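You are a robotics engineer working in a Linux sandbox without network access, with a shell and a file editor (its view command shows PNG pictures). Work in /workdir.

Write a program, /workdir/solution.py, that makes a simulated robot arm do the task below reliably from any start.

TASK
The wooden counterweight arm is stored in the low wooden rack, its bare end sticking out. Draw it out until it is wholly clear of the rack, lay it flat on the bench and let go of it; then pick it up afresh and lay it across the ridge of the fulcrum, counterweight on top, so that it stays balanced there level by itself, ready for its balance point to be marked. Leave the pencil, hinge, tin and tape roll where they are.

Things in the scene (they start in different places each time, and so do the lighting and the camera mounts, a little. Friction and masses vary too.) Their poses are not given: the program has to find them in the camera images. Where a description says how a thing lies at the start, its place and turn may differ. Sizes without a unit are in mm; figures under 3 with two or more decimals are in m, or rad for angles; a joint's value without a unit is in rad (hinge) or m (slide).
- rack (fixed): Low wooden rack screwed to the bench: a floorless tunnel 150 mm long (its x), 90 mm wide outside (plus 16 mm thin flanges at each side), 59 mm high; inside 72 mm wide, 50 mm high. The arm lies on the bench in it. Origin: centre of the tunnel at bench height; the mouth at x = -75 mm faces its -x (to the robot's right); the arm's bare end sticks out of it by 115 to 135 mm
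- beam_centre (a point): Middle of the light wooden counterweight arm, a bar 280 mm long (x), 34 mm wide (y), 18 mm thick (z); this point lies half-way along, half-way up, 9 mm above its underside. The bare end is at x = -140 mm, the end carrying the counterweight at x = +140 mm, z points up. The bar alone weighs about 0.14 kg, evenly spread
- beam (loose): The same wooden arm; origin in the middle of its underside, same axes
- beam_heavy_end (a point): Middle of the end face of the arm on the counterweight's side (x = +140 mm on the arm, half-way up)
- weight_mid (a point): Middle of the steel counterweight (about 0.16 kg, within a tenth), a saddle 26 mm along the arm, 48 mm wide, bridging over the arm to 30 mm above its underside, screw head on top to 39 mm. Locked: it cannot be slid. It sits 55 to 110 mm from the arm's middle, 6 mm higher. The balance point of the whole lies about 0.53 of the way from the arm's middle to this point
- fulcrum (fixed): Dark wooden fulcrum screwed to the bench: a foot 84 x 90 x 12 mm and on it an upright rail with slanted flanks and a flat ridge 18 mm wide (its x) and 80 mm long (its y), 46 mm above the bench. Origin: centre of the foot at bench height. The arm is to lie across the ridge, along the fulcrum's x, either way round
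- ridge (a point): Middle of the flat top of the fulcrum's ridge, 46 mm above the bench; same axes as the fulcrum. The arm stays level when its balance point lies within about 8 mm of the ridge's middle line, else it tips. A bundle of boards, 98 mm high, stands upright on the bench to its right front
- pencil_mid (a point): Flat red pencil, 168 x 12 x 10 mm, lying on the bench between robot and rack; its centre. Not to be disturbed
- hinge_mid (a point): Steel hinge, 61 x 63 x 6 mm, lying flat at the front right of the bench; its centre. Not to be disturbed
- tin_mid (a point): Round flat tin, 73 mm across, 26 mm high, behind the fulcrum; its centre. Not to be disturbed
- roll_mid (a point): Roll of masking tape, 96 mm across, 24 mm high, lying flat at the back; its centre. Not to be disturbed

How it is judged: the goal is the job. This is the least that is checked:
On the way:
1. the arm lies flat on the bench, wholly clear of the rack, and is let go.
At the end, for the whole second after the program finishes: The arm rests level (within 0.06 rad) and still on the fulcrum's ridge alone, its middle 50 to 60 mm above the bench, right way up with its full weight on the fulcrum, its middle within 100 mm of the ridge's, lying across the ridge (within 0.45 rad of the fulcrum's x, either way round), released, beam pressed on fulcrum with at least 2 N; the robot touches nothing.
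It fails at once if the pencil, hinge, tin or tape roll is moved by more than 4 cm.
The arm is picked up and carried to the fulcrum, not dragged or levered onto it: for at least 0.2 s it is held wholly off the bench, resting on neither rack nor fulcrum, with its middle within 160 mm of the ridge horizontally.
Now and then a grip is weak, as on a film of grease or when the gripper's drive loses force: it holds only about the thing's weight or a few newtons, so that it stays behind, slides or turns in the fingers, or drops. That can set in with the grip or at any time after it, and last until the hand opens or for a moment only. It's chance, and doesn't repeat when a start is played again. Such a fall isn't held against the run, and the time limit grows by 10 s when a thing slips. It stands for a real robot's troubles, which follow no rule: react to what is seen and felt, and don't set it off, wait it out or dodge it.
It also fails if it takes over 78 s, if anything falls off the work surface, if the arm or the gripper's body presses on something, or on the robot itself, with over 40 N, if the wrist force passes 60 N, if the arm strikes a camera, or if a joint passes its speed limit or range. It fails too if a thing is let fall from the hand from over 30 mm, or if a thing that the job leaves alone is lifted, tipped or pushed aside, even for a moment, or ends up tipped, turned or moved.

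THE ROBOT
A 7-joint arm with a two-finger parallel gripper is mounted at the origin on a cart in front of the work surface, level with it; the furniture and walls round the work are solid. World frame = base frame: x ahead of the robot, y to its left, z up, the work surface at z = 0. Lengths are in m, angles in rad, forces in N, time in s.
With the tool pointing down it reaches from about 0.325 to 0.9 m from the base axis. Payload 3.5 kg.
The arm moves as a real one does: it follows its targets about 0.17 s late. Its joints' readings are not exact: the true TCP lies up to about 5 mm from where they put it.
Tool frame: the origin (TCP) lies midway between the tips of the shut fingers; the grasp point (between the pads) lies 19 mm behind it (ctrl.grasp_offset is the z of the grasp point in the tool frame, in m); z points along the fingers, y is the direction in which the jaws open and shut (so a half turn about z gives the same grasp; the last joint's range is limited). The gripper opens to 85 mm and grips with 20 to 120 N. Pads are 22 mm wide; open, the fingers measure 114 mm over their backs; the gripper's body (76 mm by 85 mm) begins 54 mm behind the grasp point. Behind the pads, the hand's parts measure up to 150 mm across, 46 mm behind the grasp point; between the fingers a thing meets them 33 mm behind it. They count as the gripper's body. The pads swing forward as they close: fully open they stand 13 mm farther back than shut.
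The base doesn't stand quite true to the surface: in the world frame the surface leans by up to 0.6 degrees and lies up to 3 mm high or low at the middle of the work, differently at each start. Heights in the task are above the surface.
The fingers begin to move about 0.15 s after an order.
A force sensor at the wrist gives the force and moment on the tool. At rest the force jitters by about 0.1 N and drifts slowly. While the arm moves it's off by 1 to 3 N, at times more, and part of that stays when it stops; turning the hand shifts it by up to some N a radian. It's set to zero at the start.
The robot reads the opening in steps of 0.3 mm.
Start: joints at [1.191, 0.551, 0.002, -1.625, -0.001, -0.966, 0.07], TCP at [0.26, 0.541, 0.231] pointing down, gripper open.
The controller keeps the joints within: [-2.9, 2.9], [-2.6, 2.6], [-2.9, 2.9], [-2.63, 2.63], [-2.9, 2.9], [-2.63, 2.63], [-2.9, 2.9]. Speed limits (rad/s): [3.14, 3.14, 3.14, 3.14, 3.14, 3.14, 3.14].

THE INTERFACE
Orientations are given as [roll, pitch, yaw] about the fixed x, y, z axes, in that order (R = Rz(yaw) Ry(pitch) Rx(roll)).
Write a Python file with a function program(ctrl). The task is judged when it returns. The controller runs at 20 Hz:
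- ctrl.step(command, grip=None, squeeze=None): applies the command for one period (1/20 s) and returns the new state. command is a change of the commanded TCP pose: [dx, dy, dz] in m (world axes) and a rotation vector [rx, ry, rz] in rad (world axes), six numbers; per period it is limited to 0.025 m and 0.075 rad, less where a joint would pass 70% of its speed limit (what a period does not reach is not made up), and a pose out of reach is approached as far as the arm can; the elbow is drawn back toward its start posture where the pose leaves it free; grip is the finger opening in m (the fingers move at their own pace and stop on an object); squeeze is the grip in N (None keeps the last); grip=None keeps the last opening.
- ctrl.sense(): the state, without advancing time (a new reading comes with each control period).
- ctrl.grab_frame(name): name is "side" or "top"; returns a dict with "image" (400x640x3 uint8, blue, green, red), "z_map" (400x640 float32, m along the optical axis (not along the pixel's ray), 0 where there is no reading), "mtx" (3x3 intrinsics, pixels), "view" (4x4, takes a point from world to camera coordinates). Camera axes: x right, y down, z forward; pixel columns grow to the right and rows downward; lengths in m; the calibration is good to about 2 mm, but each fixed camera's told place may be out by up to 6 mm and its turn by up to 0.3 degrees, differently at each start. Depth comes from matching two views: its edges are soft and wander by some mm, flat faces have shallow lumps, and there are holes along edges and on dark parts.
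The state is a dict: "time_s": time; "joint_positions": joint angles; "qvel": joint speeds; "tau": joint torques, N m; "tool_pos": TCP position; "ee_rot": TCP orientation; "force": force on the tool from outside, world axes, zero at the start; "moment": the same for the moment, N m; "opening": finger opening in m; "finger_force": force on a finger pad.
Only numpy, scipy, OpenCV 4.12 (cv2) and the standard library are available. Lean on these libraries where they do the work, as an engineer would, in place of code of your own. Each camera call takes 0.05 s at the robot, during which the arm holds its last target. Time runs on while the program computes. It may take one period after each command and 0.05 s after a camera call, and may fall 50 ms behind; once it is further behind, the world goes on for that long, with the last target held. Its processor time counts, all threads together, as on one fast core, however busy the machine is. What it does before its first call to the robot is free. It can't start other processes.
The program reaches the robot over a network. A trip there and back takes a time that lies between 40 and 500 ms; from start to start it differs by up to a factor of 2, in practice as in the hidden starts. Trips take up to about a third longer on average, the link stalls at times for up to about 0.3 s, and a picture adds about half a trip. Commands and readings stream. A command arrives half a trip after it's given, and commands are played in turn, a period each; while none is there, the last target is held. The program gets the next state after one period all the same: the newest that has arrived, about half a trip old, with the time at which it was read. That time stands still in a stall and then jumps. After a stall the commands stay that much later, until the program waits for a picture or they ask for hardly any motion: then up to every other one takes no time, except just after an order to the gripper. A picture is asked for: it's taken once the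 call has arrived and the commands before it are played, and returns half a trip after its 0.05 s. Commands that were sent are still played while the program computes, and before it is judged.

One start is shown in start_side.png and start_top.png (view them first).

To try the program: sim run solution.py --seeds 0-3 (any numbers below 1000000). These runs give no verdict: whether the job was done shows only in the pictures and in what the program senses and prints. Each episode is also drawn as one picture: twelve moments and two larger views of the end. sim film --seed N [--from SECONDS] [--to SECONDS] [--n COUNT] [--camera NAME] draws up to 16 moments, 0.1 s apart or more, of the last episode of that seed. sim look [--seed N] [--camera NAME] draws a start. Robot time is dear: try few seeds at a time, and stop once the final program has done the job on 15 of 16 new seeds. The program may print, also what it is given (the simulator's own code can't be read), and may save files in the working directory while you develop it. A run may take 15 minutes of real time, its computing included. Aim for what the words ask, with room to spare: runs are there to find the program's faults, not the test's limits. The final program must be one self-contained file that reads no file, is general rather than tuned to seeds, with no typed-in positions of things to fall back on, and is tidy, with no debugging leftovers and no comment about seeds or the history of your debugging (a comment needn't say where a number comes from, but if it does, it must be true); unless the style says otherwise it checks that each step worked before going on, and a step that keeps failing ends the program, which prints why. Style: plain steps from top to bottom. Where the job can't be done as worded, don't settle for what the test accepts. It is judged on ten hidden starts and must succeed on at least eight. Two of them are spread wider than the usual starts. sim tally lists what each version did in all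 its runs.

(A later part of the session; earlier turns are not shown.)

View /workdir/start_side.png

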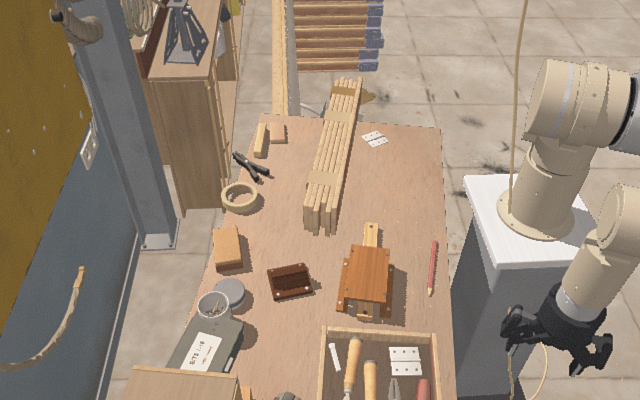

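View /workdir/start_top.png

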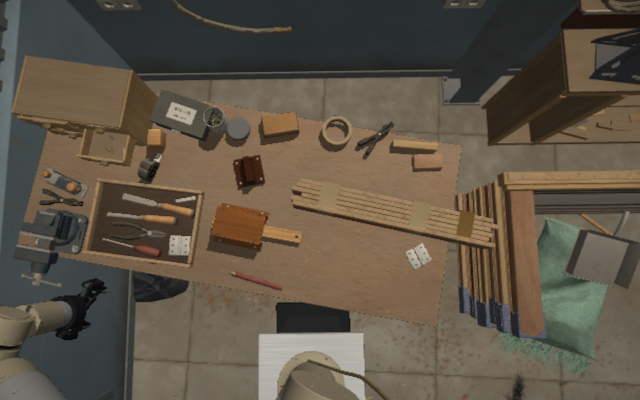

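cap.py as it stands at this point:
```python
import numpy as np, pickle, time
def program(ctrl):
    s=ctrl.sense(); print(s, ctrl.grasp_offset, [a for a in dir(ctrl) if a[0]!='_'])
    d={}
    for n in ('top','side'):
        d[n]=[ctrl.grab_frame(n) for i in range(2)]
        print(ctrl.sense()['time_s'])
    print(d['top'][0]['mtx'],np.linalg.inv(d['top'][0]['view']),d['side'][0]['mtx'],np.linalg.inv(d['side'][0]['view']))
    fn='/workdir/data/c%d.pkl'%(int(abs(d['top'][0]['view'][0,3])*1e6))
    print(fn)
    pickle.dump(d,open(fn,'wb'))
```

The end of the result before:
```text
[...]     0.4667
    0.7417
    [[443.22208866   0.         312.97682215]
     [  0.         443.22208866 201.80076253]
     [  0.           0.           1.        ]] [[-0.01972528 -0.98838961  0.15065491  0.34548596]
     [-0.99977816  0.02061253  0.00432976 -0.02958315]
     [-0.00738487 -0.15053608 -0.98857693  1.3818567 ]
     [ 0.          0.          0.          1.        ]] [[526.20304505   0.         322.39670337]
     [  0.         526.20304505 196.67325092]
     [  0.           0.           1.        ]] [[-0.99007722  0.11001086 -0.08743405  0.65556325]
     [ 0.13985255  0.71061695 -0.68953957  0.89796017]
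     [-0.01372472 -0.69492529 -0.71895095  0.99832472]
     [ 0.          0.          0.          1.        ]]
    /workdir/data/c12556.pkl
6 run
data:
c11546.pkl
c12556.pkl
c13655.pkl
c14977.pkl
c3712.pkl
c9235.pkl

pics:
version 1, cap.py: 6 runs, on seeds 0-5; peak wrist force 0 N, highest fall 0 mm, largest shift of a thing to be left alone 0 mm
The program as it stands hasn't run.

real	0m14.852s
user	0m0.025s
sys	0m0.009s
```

```bash
cd /workdir; cd data; i=0; for f in 9235 14977 3712 13655 11546 12556; do mv c$f.pkl s$i.pkl; i=$((i+1)); done; cd ..
cat > viz.py <<'E'
import numpy as np, cv2, pickle
def cloud(f):
    z=f['z_map'];K=f['mtx'];v,u=np.nonzero(z>0);d=z[v,u]
    P=np.c_[(u-K[0,2])/K[0,0]*d,(v-K[1,2])/K[1,1]*d,d];T=np.linalg.inv(f['view'])
    return P@T[:3,:3].T+T[:3,3],f['image'][v,u]
def ortho(f,r=0.00125,x0=.9,y0=.38,H=480,W=640):
    P,C=cloud(f);o=np.argsort(P[:,2]);P=P[o];C=C[o]
    im=np.zeros((H,W,3),np.uint8);hm=im.copy()
    col=cv2.applyColorMap(np.clip((P[:,2]+.01)/.12*255,0,255).astype(np.uint8)[:,None],cv2.COLORMAP_TURBO)[:,0]
    i=((x0-P[:,0])/r).astype(int);j=((y0-P[:,1])/r).astype(int);k=(i>0)&(i<H-2)&(j>0)&(j<W-2)&(P[:,2]>-.03)&(P[:,2]<.2)
    for a in(-1,1,0):
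      for b in(-1,1,0):
        im[i[k]+a,j[k]+b]=C[k];hm[i[k]+a,j[k]+b]=col[k]
    for g in np.arange(.3,.91,.1): cv2.line(hm,(0,int((x0-g)/r)),(W,int((x0-g)/r)),(255,255,255),1);cv2.putText(hm,'%.1f'%g,(0,int((x0-g)/r)),0,.4,(255,255,255))
    for g in np.arange(-.4,.4,.1): cv2.line(hm,(int((y0-g)/r),0),(int((y0-g)/r),H),(255,255,255),1);cv2.putText(hm,'%.1f'%g,(int((y0-g)/r),12),0,.4,(255,255,255))
    return im,hm
if __name__=='__main__':
  for n,ss in (('a',(0,1,2)),('b',(3,4,5))):
    rows=[]
    for s in ss:
        d=pickle.load(open(f'data/s{s}.pkl','rb'));a,b=ortho(d['top'][0]);c,e=ortho(d['side'][0]);rows.append(np.hstack([a,b,e]))
    cv2.imwrite(f'o{n}.png',np.vstack(rows))
E
python3 viz.py
```

View /workdir/oa.png

View /workdir/ob.png

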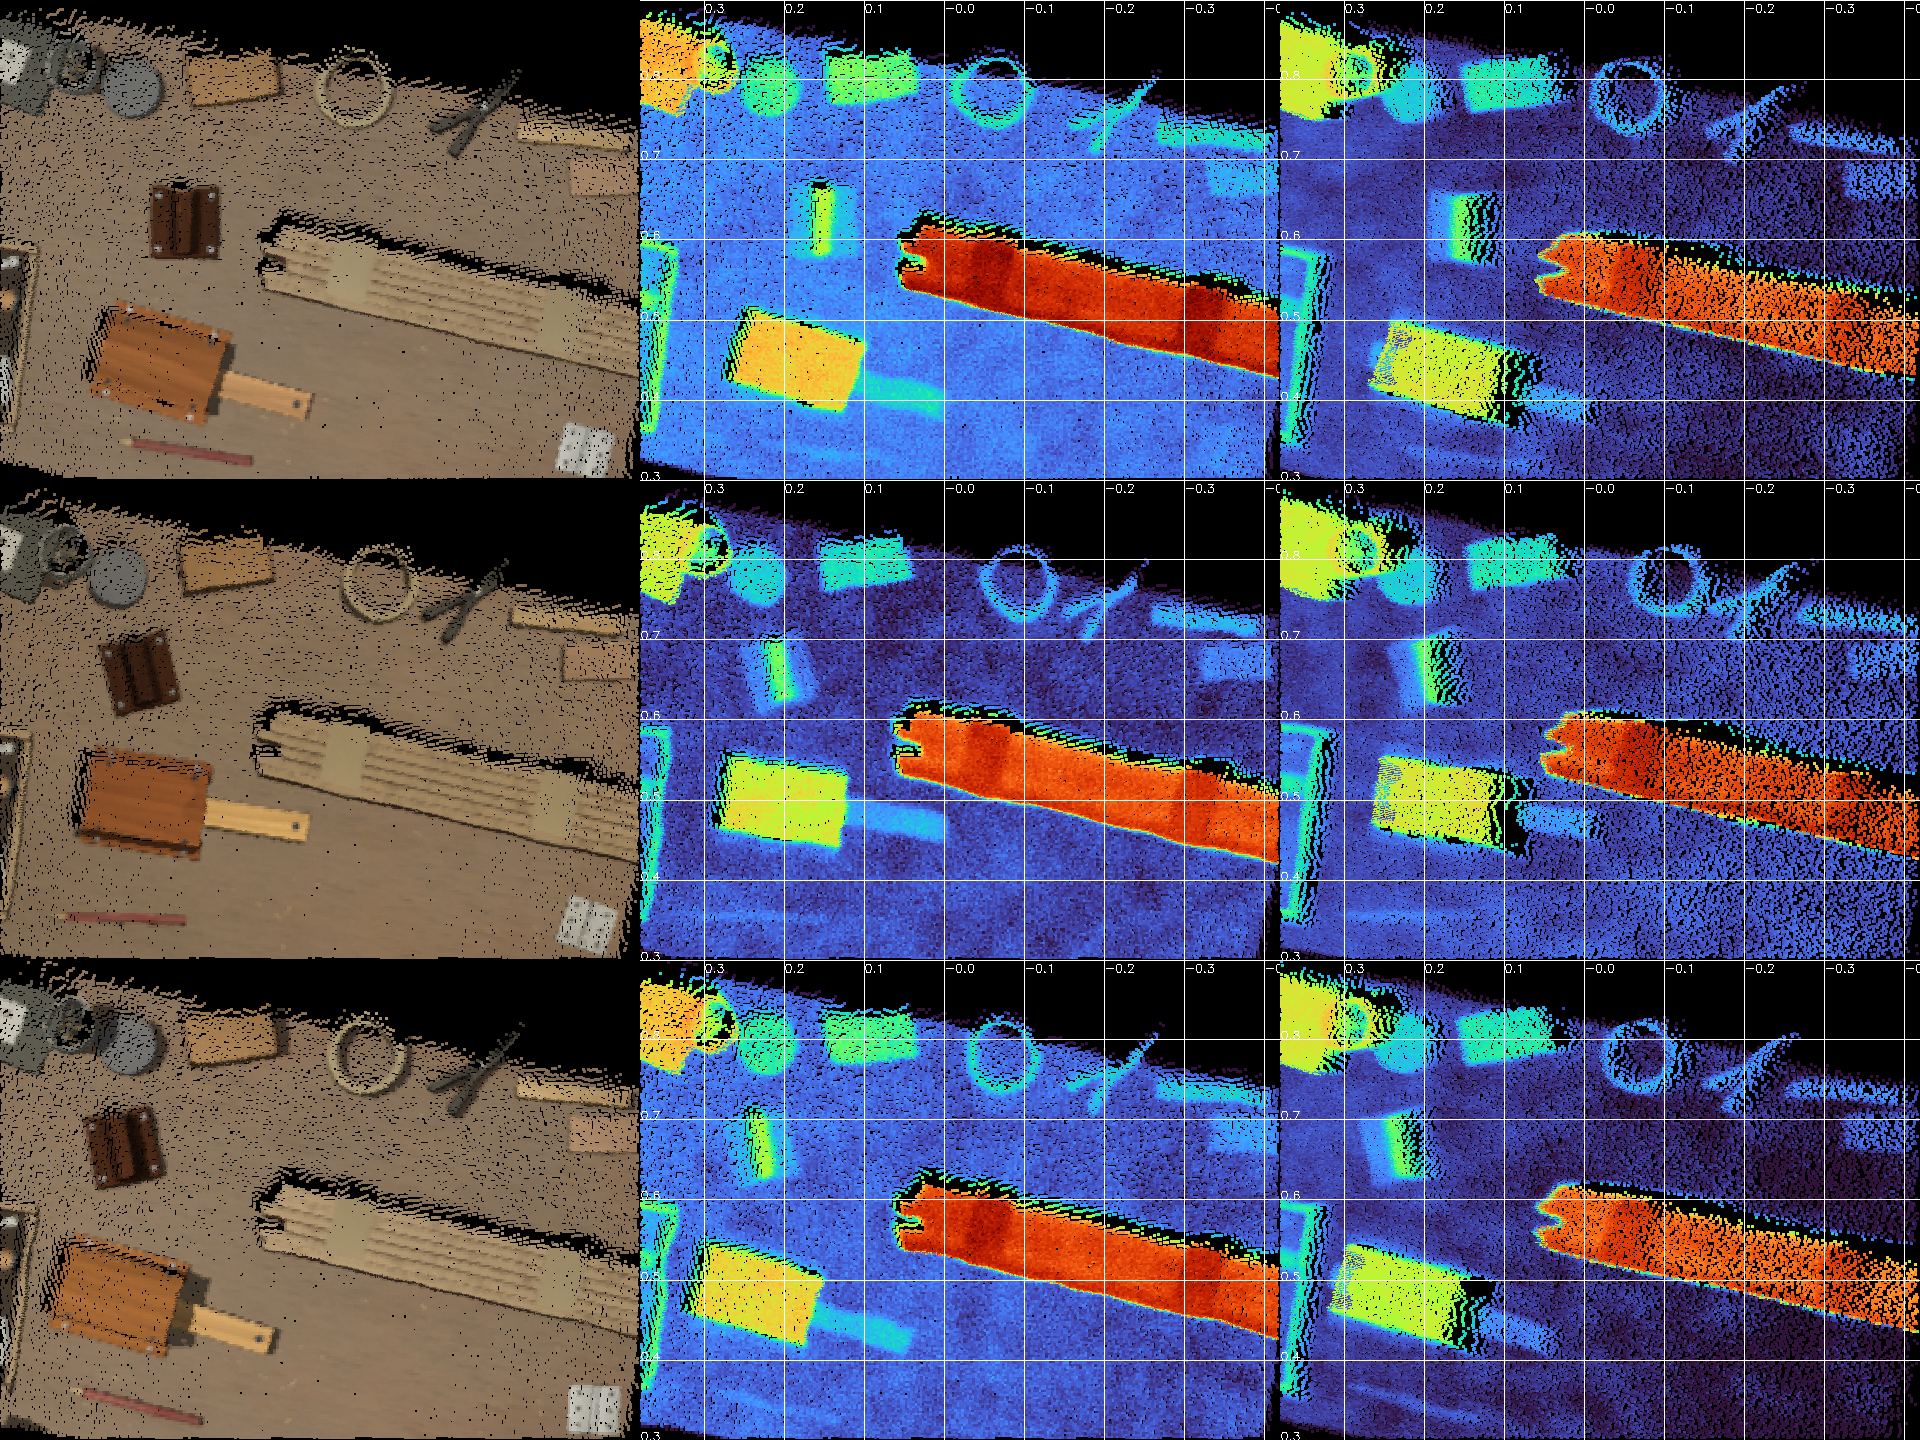

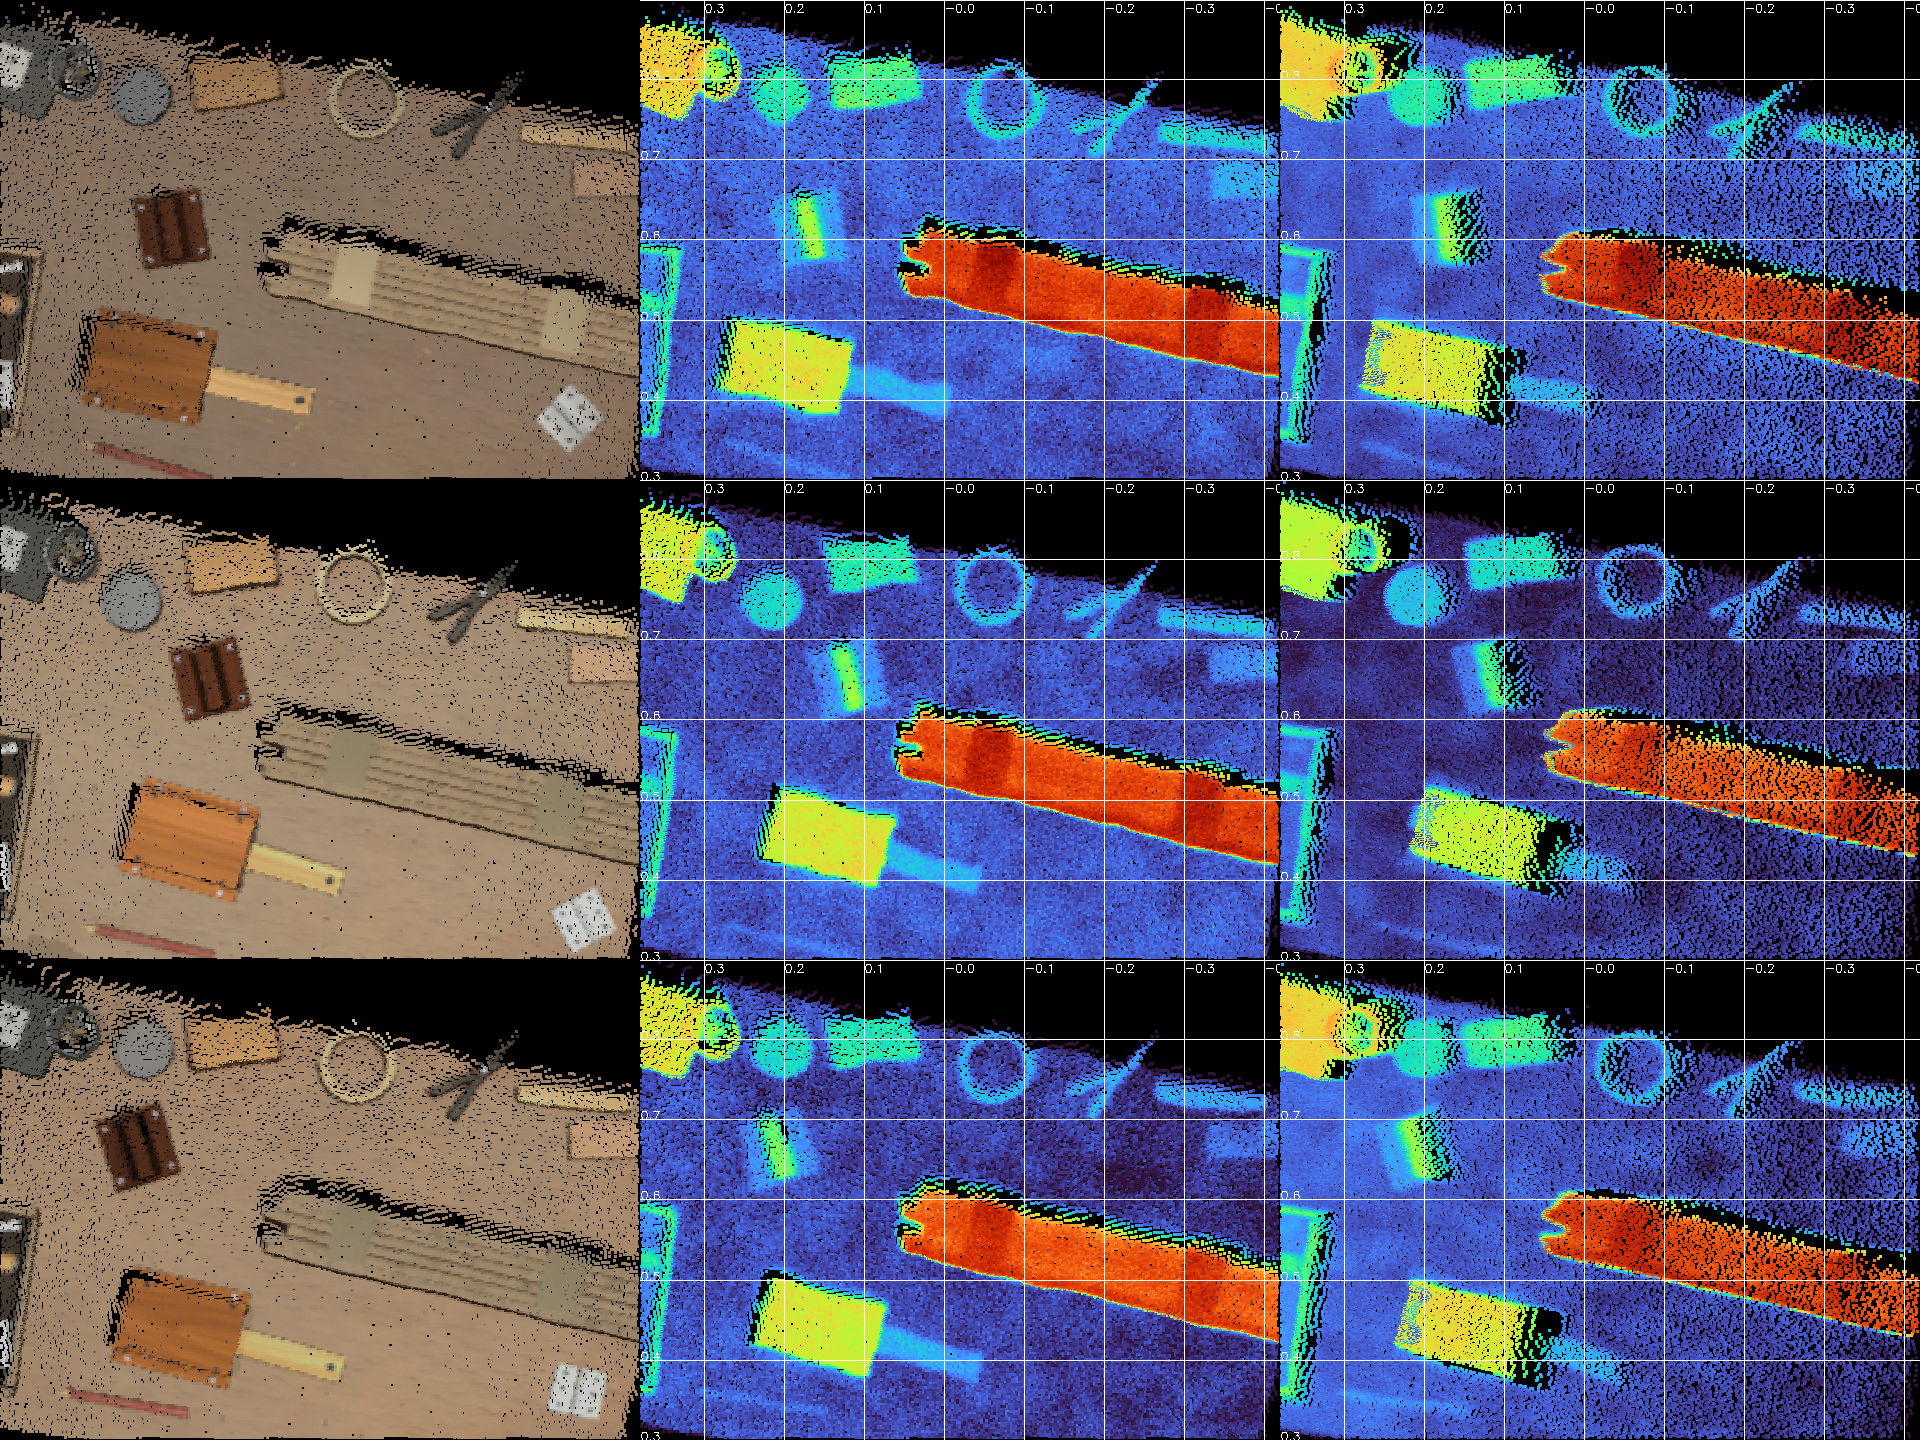

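```bash
cd /workdir; cat > exp1.py <<'E'
import numpy as np, pickle
from scipy.spatial.transform import Rotation as Ro
def program(ctrl):
    L=[];D={}
    s=ctrl.sense(); c=[s['tool_pos'].copy(),Ro.from_euler('xyz',s['ee_rot'])]
    def step(d,**k):
        s=ctrl.step(d,**k);L.append(dict(s,cmd=c[0].copy()));return s
    def wait(n,**k):
        for i in range(n): s=step(np.zeros(6),**k)
        return s
    def move(p,yaw,T):
        R=Ro.from_euler('xyz',[np.pi,0,yaw]);d=np.r_[p-c[0],(R*c[1].inv()).as_rotvec()]
        t=np.linspace(0,1,int(T*20)+1);u=t*t*(3-2*t)
        for du in np.diff(u): c[0]=c[0]+d[:3]*du;step(d*du)
        c[1]=R
        s=wait(12);print(p,s['tool_pos'].round(4),s['ee_rot'].round(3),s['force'].round(2),s['moment'].round(3),s['joint_positions'].round(2))
    move(np.array([.5,.35,.25]),np.pi/2,2)
    for o in(.085,.055,.034):
        s=wait(20,grip=o);D[o]=(ctrl.grab_frame('side'),ctrl.grab_frame('top'),s)
    move(np.array([.62,.15,.15]),np.pi/2,2)
    move(np.array([.62,.15,.07]),np.pi/2,1)
    D['f']=(ctrl.grab_frame('side'),ctrl.grab_frame('top'),s)
    move(np.array([.62,.15,.15]),np.pi/2,1)
    move(np.array([.38,-.1,.15]),np.pi/2,2)
    move(np.array([.38,-.1,.02]),np.pi/2,1.5)
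    f0=ctrl.sense()['force']
    for i in range(100):
        c[0][2]-=.0004;s=step([0,0,-.0004,0,0,0])
        if i%4==0 or s['force'][2]-f0[2]>1.5:print(round(s['time_s'],2),c[0][2].round(4),s['tool_pos'].round(4),(s['force']-f0).round(1))
        if s['force'][2]-f0[2]>5:break
    for i in range(10):
        s=wait(1);print(round(s['time_s'],2),c[0][2].round(4),s['tool_pos'].round(4),(s['force']-f0).round(1))
    move(np.array([.38,-.1,.02]),np.pi/2,.5)
    pickle.dump((L,D),open('/workdir/data/e1.pkl','wb'))
E
sim run exp1.py --seeds 0; cat > v1.py <<'E'
from viz import *
L,D=pickle.load(open('data/e1.pkl','rb'))
ims=[];ims2=[]
for o in(.085,.055,.034):
    f,t,s=D[o];p=s['tool_pos']
    X,Z=np.meshgrid(np.arange(-.1,.1,.0004),np.arange(.18,-.02,-.0004))
    P=np.stack([X+p[0],X*0+p[1],Z+p[2]],-1)@f['view'][:3,:3].T+f['view'][:3,3];u=P@f['mtx'].T;u=(u[...,:2]/u[...,2:]).astype('f4')
    im=cv2.remap(f['image'],u,None,cv2.INTER_CUBIC);im=(255*(im/255.)**.6).astype('u1')
    for g in range(0,500,50):cv2.line(im,(g,0),(g,500),(0,255,0));cv2.line(im,(0,g),(500,g),(0,255,0))
    ims.append(im)
cv2.imwrite('a.png',np.vstack([np.hstack(ims),cv2.resize(np.hstack([D['f'][0]['image'],D['f'][1]['image']]),(1500,469))]))
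E
python3 v1.py
```

View /workdir/a.png

```text
seed 0: ran (24.31 s)
  peaks (forces smoothed over 0.04 s; joint_speed as a share of its limit): {'wrist_N': 55.84, 'joint_speed': 0.22}
  printed:
    [0.5  0.35 0.25] [0.5014 0.3505 0.2556] [ 3.14  -0.009  1.571] [-1.91  0.03 -0.3 ] [-0.002  0.056  0.001] [ 0.63  0.53  0.06 -1.59 -0.03 -1.02 -0.87]
    [0.62 0.15 0.15] [0.6214 0.1509 0.1559] [ 3.14  -0.009  1.571] [-1.43  0.1  -0.1 ] [-0.007  0.065  0.004] [ 0.28  0.69  0.03 -1.59 -0.01 -0.86 -1.26]
    [0.62 0.15 0.07] [0.6218 0.1504 0.0762] [ 3.139 -0.009  1.571] [-1.57  0.18 -0.16] [0.005 0.057 0.001] [ 0.28  0.8   0.02 -1.63 -0.01 -0.71 -1.26]
    [0.62 0.15 0.15] [0.6211 0.1504 0.155 ] [ 3.141 -0.009  1.57 ] [-1.42 -0.04 -0.03] [-0.015  0.058  0.008] [ 0.28  0.69  0.03 -1.59 -0.01 -0.86 -1.26]
    [ 0.38 -0.1   0.15] [ 0.3814 -0.0997  0.1556] [ 3.14  -0.009  1.57 ] [-1.35  0.21 -0.33] [-0.005  0.063  0.009] [-0.08  0.41 -0.11 -2.2   0.1  -0.54 -1.83]
    [ 0.38 -0.1   0.02] [ 0.3815 -0.0993  0.0258] [ 3.14 -0.01  1.57] [-1.77  0.24  0.05] [-0.01   0.054  0.003] [-0.13  0.7  -0.04 -2.26  0.2  -0.19 -1.93]
    18.01 0.0196 [ 0.3814 -0.0993  0.0257] [-0.  0. -0.]
    18.22 0.018 [ 0.3816 -0.0997  0.0256] [ 0.2 -0.3 -0.1]
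    18.38 0.0164 [ 0.3813 -0.0995  0.0249] [0.3 0.  0.4]
    18.62 0.0148 [ 0.3813 -0.0995  0.0229] [ 0.   0.1 -0.5]
    18.82 0.0132 [ 0.3814 -0.0996  0.0214] [ 0.2  0.2 -0. ]
    19.01 0.0116 [ 0.3813 -0.0997  0.02  ] [ 0.2 -0.5 -0.5]
    19.22 0.01 [ 0.3814 -0.0998  0.0183] [0.1 0.1 0.2]
    19.42 0.0084 [ 0.3814 -0.0997  0.0167] [ 0.2 -0.3 -0.1]
    19.62 0.0068 [ 0.3814 -0.0997  0.015 ] [ 0.5  0.1 -0. ]
    19.81 0.0052 [ 0.3814 -0.0996  0.0135] [ 0.5 -0.1 -0.1]
    20.02 0.0036 [ 0.3814 -0.0996  0.0118] [ 0.2  0.  -0.2]
    20.21 0.002 [ 0.3815 -0.0996  0.0103] [0.1 0.1 0.1]
    20.43 0.0004 [ 0.3815 -0.0996  0.0086] [ 0.3 -0.3 -0.2]
    20.6 -0.0012 [ 0.3815 -0.0996  0.0072] [ 0.8 -0.3  0. ]
    20.81 -0.0028 [ 0.3815 -0.0996  0.0055] [-0.  -0.2 -0. ]
    21.02 -0.0044 [ 0.3814 -0.0996  0.0038] [0.  0.  0.1]
    21.21 -0.006 [ 0.3815 -0.0996  0.0023] [ 0.2 -0.4  0.2]
    21.27 -0.0064 [ 0.3814 -0.0996  0.0019] [ 0.3  1.8 14.2]
    21.32 -0.0064 [ 0.3814 -0.0996  0.0019] [ 0.3  2.  15.7]
    21.37 -0.0064 [ 0.3814 -0.0997  0.0018] [-0.   3.2 22.9]
    21.39 -0.0064 [ 0.3814 -0.0997  0.0018] [-0.5  3.6 28. ]
    21.46 -0.0064 [ 0.3814 -0.0997  0.0017] [-0.8  5.1 37.5]
    21.52 -0.0064 [ 0.3814 -0.0997  0.0017] [-1.2  6.5 47.6]
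    21.56 -0.0064 [ 0.3814 -0.0997  0.0017] [-1.3  6.8 51.1]
    21.62 -0.0064 [ 0.3814 -0.0997  0.0017] [-1.4  7.1 53.8]
    21.64 -0.0064 [ 0.3814 -0.0997  0.0017] [-1.4  7.1 54.1]
    21.71 -0.0064 [ 0.3814 -0.0997  0.0017] [-1.5  7.  54.5]
    21.77 -0.0064 [ 0.3814 -0.0997  0.0017] [-1.5  7.1 55. ]
    [ 0.38 -0.1   0.02] [ 0.3814 -0.0996  0.0254] [ 3.14  -0.009  1.57 ] [-1.51  0.48 -0.28] [-0.005  0.042  0.006] [-0.12  0.7  -0.06 -2.25  0.25 -0.19 -1.98]
seed 0 drawn, picture: /workdir/pics/film_7_0.png
1 run
```

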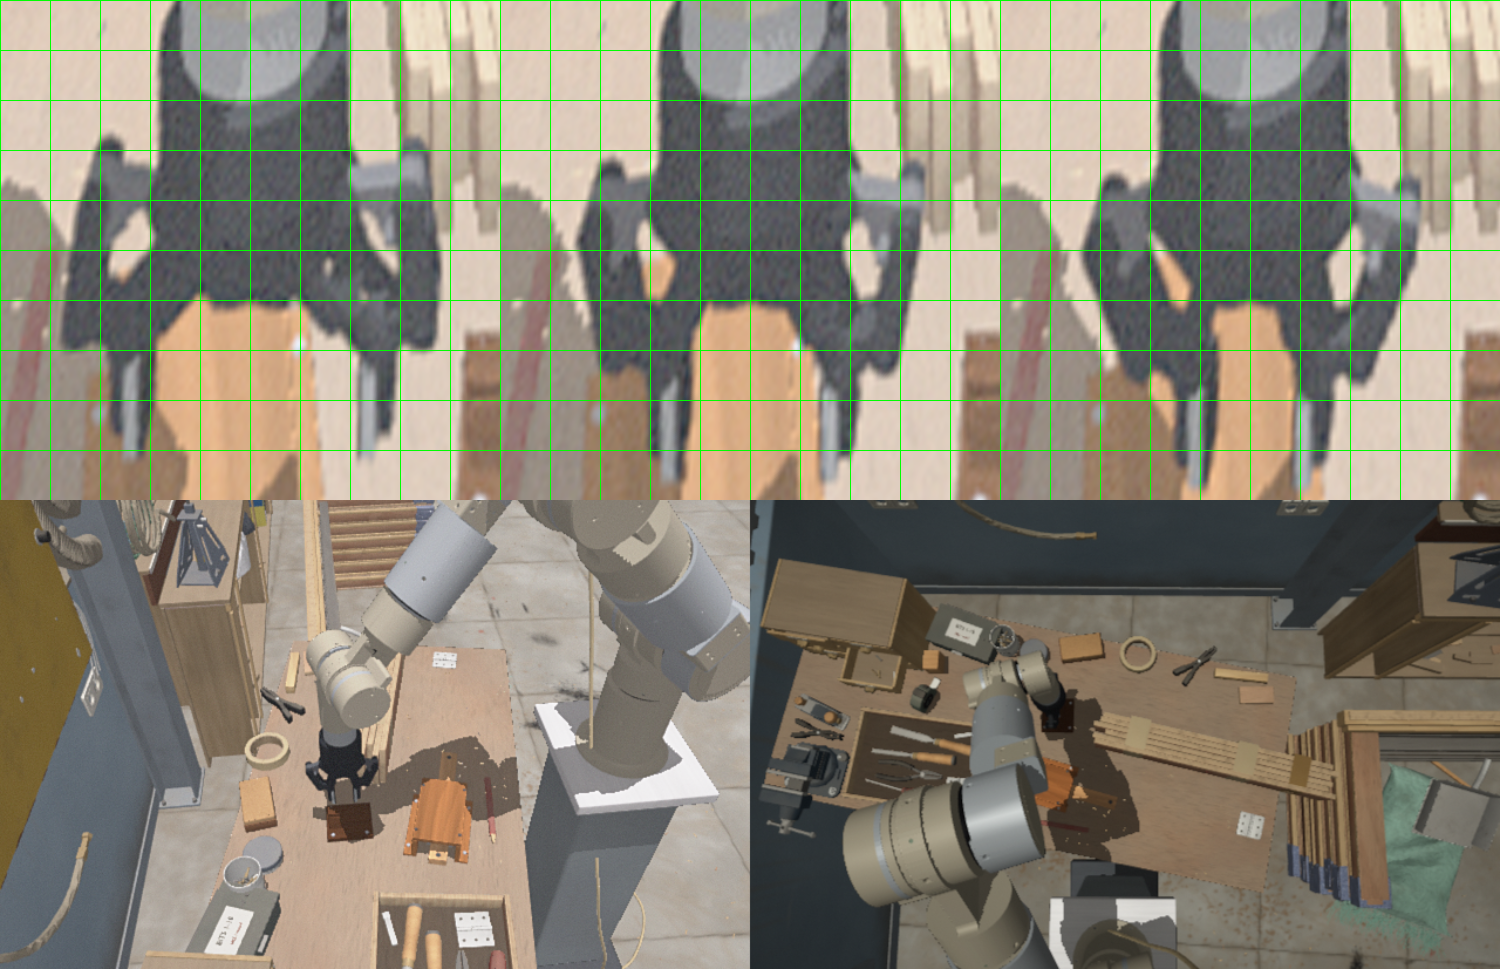

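```bash
cd /workdir; for s in $(seq 10 45); do sim look --seed $s --camera top | tail -1; done | tail -2; ls pics | head -5
python3 - <<'E'
import cv2,glob,numpy as np,re
ims=[]
for s in range(10,46):
    f=[g for g in glob.glob('pics/*top*') if re.search(r'(?<!\d)%d(?!\d)'%s,g)][0]
    im=cv2.imread(f);k=im.shape[1]/640
    im=cv2.resize(im[int(90*k):int(320*k),int(140*k):int(460*k)],(320,230));cv2.putText(im,str(s),(5,20),0,.7,(0,255,0),2);ims.append(im)
cv2.imwrite('a.png',np.vstack([np.hstack(ims[i:i+6]) for i in range(0,36,6)]))
E
```

View /workdir/a.png

```text
picture: /workdir/pics/look_35.png
picture: /workdir/pics/look_36.png
film_7_0.png
look_1.png
look_10.png
look_11.png
look_12.png
Traceback (most recent call last):
  File "<stdin>", line 4, in <module>
IndexError: list index out of range
```

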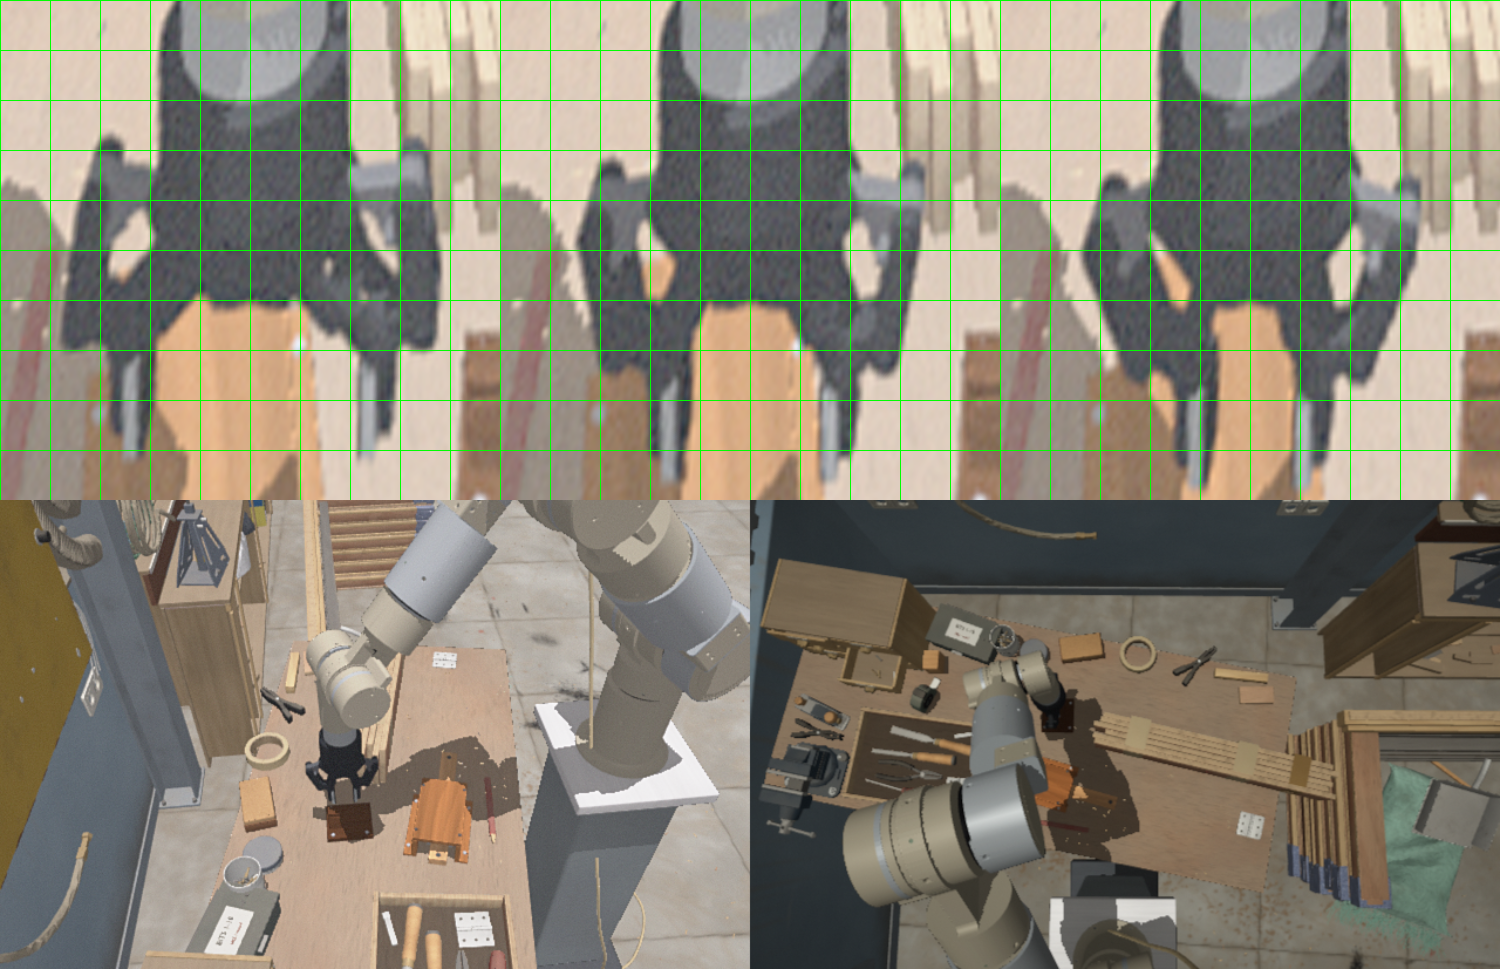

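```bash
cd /workdir; python3 - <<'E'
import cv2,glob,numpy as np,re
ims=[]
for s in range(10,46):
    im=cv2.imread(f'pics/look_{s-9}.png');k=im.shape[1]/640
    im=cv2.resize(im[int(90*k):int(320*k),int(140*k):int(460*k)],(320,230));cv2.putText(im,str(s),(5,20),0,.7,(0,255,0),2);ims.append(im)
cv2.imwrite('a.png',np.vstack([np.hstack(ims[i:i+6]) for i in range(0,36,6)]))
E
```

View /workdir/a.png

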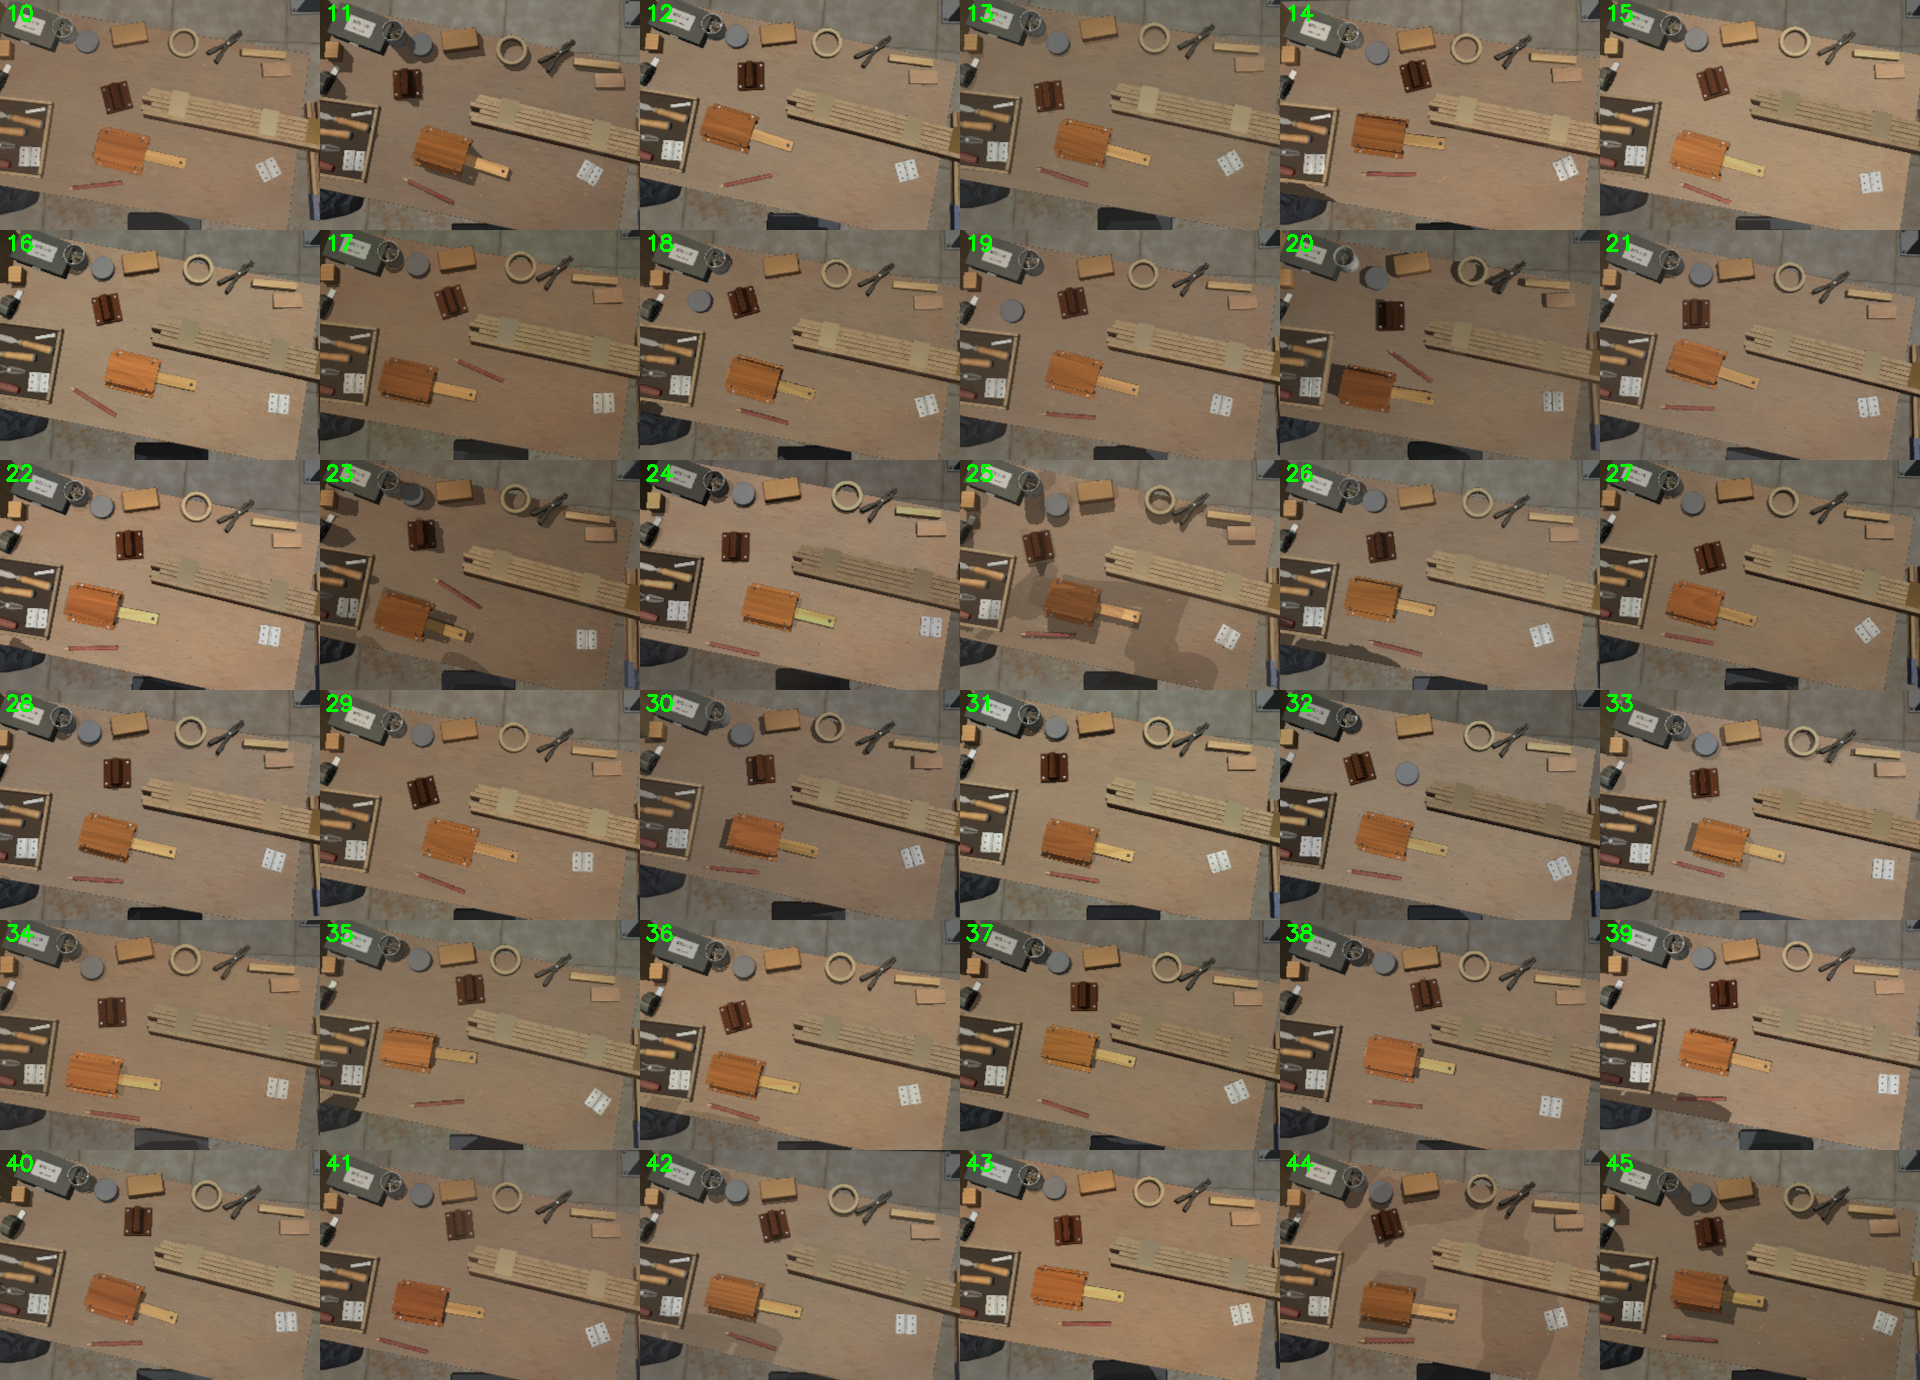

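```bash
cd /workdir; cat > cap.py <<'E'
import pickle
def program(ctrl):
    pickle.dump({n:[ctrl.grab_frame(n) for i in range(k)] for n,k in (('top',3),('side',1))},open('/workdir/data/last.pkl','wb'))
    print(ctrl.sense()['time_s'],ctrl.sense()['tool_pos'],ctrl.sense()['ee_rot'])
E
for s in 14 35 20 32 29 25; do sim run cap.py --seeds $s | sed -n 4p; mv data/last.pkl data/s$s.pkl; done
cat > v2.py <<'E'
from viz import *
from scipy import ndimage as N
rows=[]
for s in (0,1,2,3,4,5,14,35,20,32,29,25):
    d=pickle.load(open(f'data/s{s}.pkl','rb'));f=d['top'][0];P,C=cloud(f)
    a,b=d['top'][0]['z_map'],d['top'][1]['z_map'];print(s,np.std((a-b)[260:290,320:380]),end=' ')
    k=(abs(P[:,2])<.02)&(P[:,0]>.3)&(abs(P[:,1])<.35);A=np.c_[P[:,:2],np.ones(len(P))]
    for t in(.008,.004,.003,.003):
        c=np.linalg.lstsq(A[k],P[k,2],rcond=None)[0];h=P[:,2]-A@c;k=(abs(h)<t)&(P[:,0]>.3)&(abs(P[:,1])<.35)
    print(c.round(4),h[k].std())
    m=(h>.035)&(h<.05)&(P[:,0]>.56)&(P[:,0]<.73)&(P[:,1]>.08)&(P[:,1]<.3);p=np.median(P[m],0)
    Y,X=np.meshgrid(np.arange(.08,-.08,-.0005),np.arange(.08,-.08,-.0005))
    Q=np.stack([X+p[0],Y+p[1],X*0+p[2]-.03],-1)@f['view'][:3,:3].T+f['view'][:3,3];u=Q@f['mtx'].T;u=(u[...,:2]/u[...,2:]).astype('f4')
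    im=cv2.remap(f['image'],u,None,cv2.INTER_CUBIC)
    H=np.full(a.shape,-1.);H[a>0]=h
    hh=cv2.remap(H,u,None,cv2.INTER_NEAREST)
    fl=im.astype(float);r=(fl[...,2]+3)/(fl[...,1]+3)
    rows.append(np.vstack([(255*(im/255.)**.7).astype('u1'),cv2.applyColorMap(np.clip((hh+.005)/.06*255,0,255).astype('u1'),cv2.COLORMAP_TURBO)]))
cv2.imwrite('a.png',np.vstack([np.hstack(rows[:6]),np.hstack(rows[6:])]))
E
python3 v2.py
```

View /workdir/a.png

```text
    0.7583 [0.25723554 0.53765817 0.22408886] [-3.14077733  0.0142529   1.1236351 ]
    0.6917 [0.25828068 0.54061274 0.22579639] [-3.14031361  0.00878969  1.12377018]
    0.6333 [0.25720571 0.53766634 0.22408858] [-3.14076106  0.01426259  1.12367359]
    0.65 [0.2587041  0.54150963 0.23112743] [-3.13974514e+00 -4.43367586e-05  1.12367958e+00]
    0.7583 [0.25834958 0.54055091 0.22585348] [-3.14037267  0.00877801  1.1236517 ]
    0.6667 [0.25821321 0.54060848 0.22584265] [-3.14030213  0.00883138  1.1238429 ]
0 0.12242591 [-0.001   0.0061  0.0087] 0.0016396101966471561
1 0.12271024 [-0.0088  0.0026  0.0031] 0.0016423475449195114
2 0.12455403 [0.0035 0.0096 0.0013] 0.0016332392505395788
3 0.13189629 [ 0.0096  0.0006 -0.0024] 0.001637154094087807
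4 0.113674924 [-0.0079 -0.0014  0.0051] 0.0016421010660465072
5 0.0910908 [-0.0015  0.0088 -0.0009] 0.0016376915323405242
14 0.10883775 [ 0.0044 -0.0051  0.0004] 0.0016359567754813645
35 0.1230743 [-0.0024  0.0075  0.0074] 0.0016379925822264444
20 0.08496345 [ 0.0037 -0.0102 -0.0001] 0.0016440876983851293
32 0.119637854 [0.0033 0.0026 0.0052] 0.0016378897265074612
29 0.12791042 [-0.0028 -0.011  -0.0018] 0.001636971401287969
25 0.14771171 [-0.0085 -0.0046 -0.001 ] 0.0016424331636986857
numpy/_core/fromnumeric.py:3860: RuntimeWarning: Mean of empty slice.
  return _methods._mean(a, axis=axis, dtype=dtype,
numpy/_core/_methods.py:136: RuntimeWarning: invalid value encountered in divide
  ret = um.true_divide(
```

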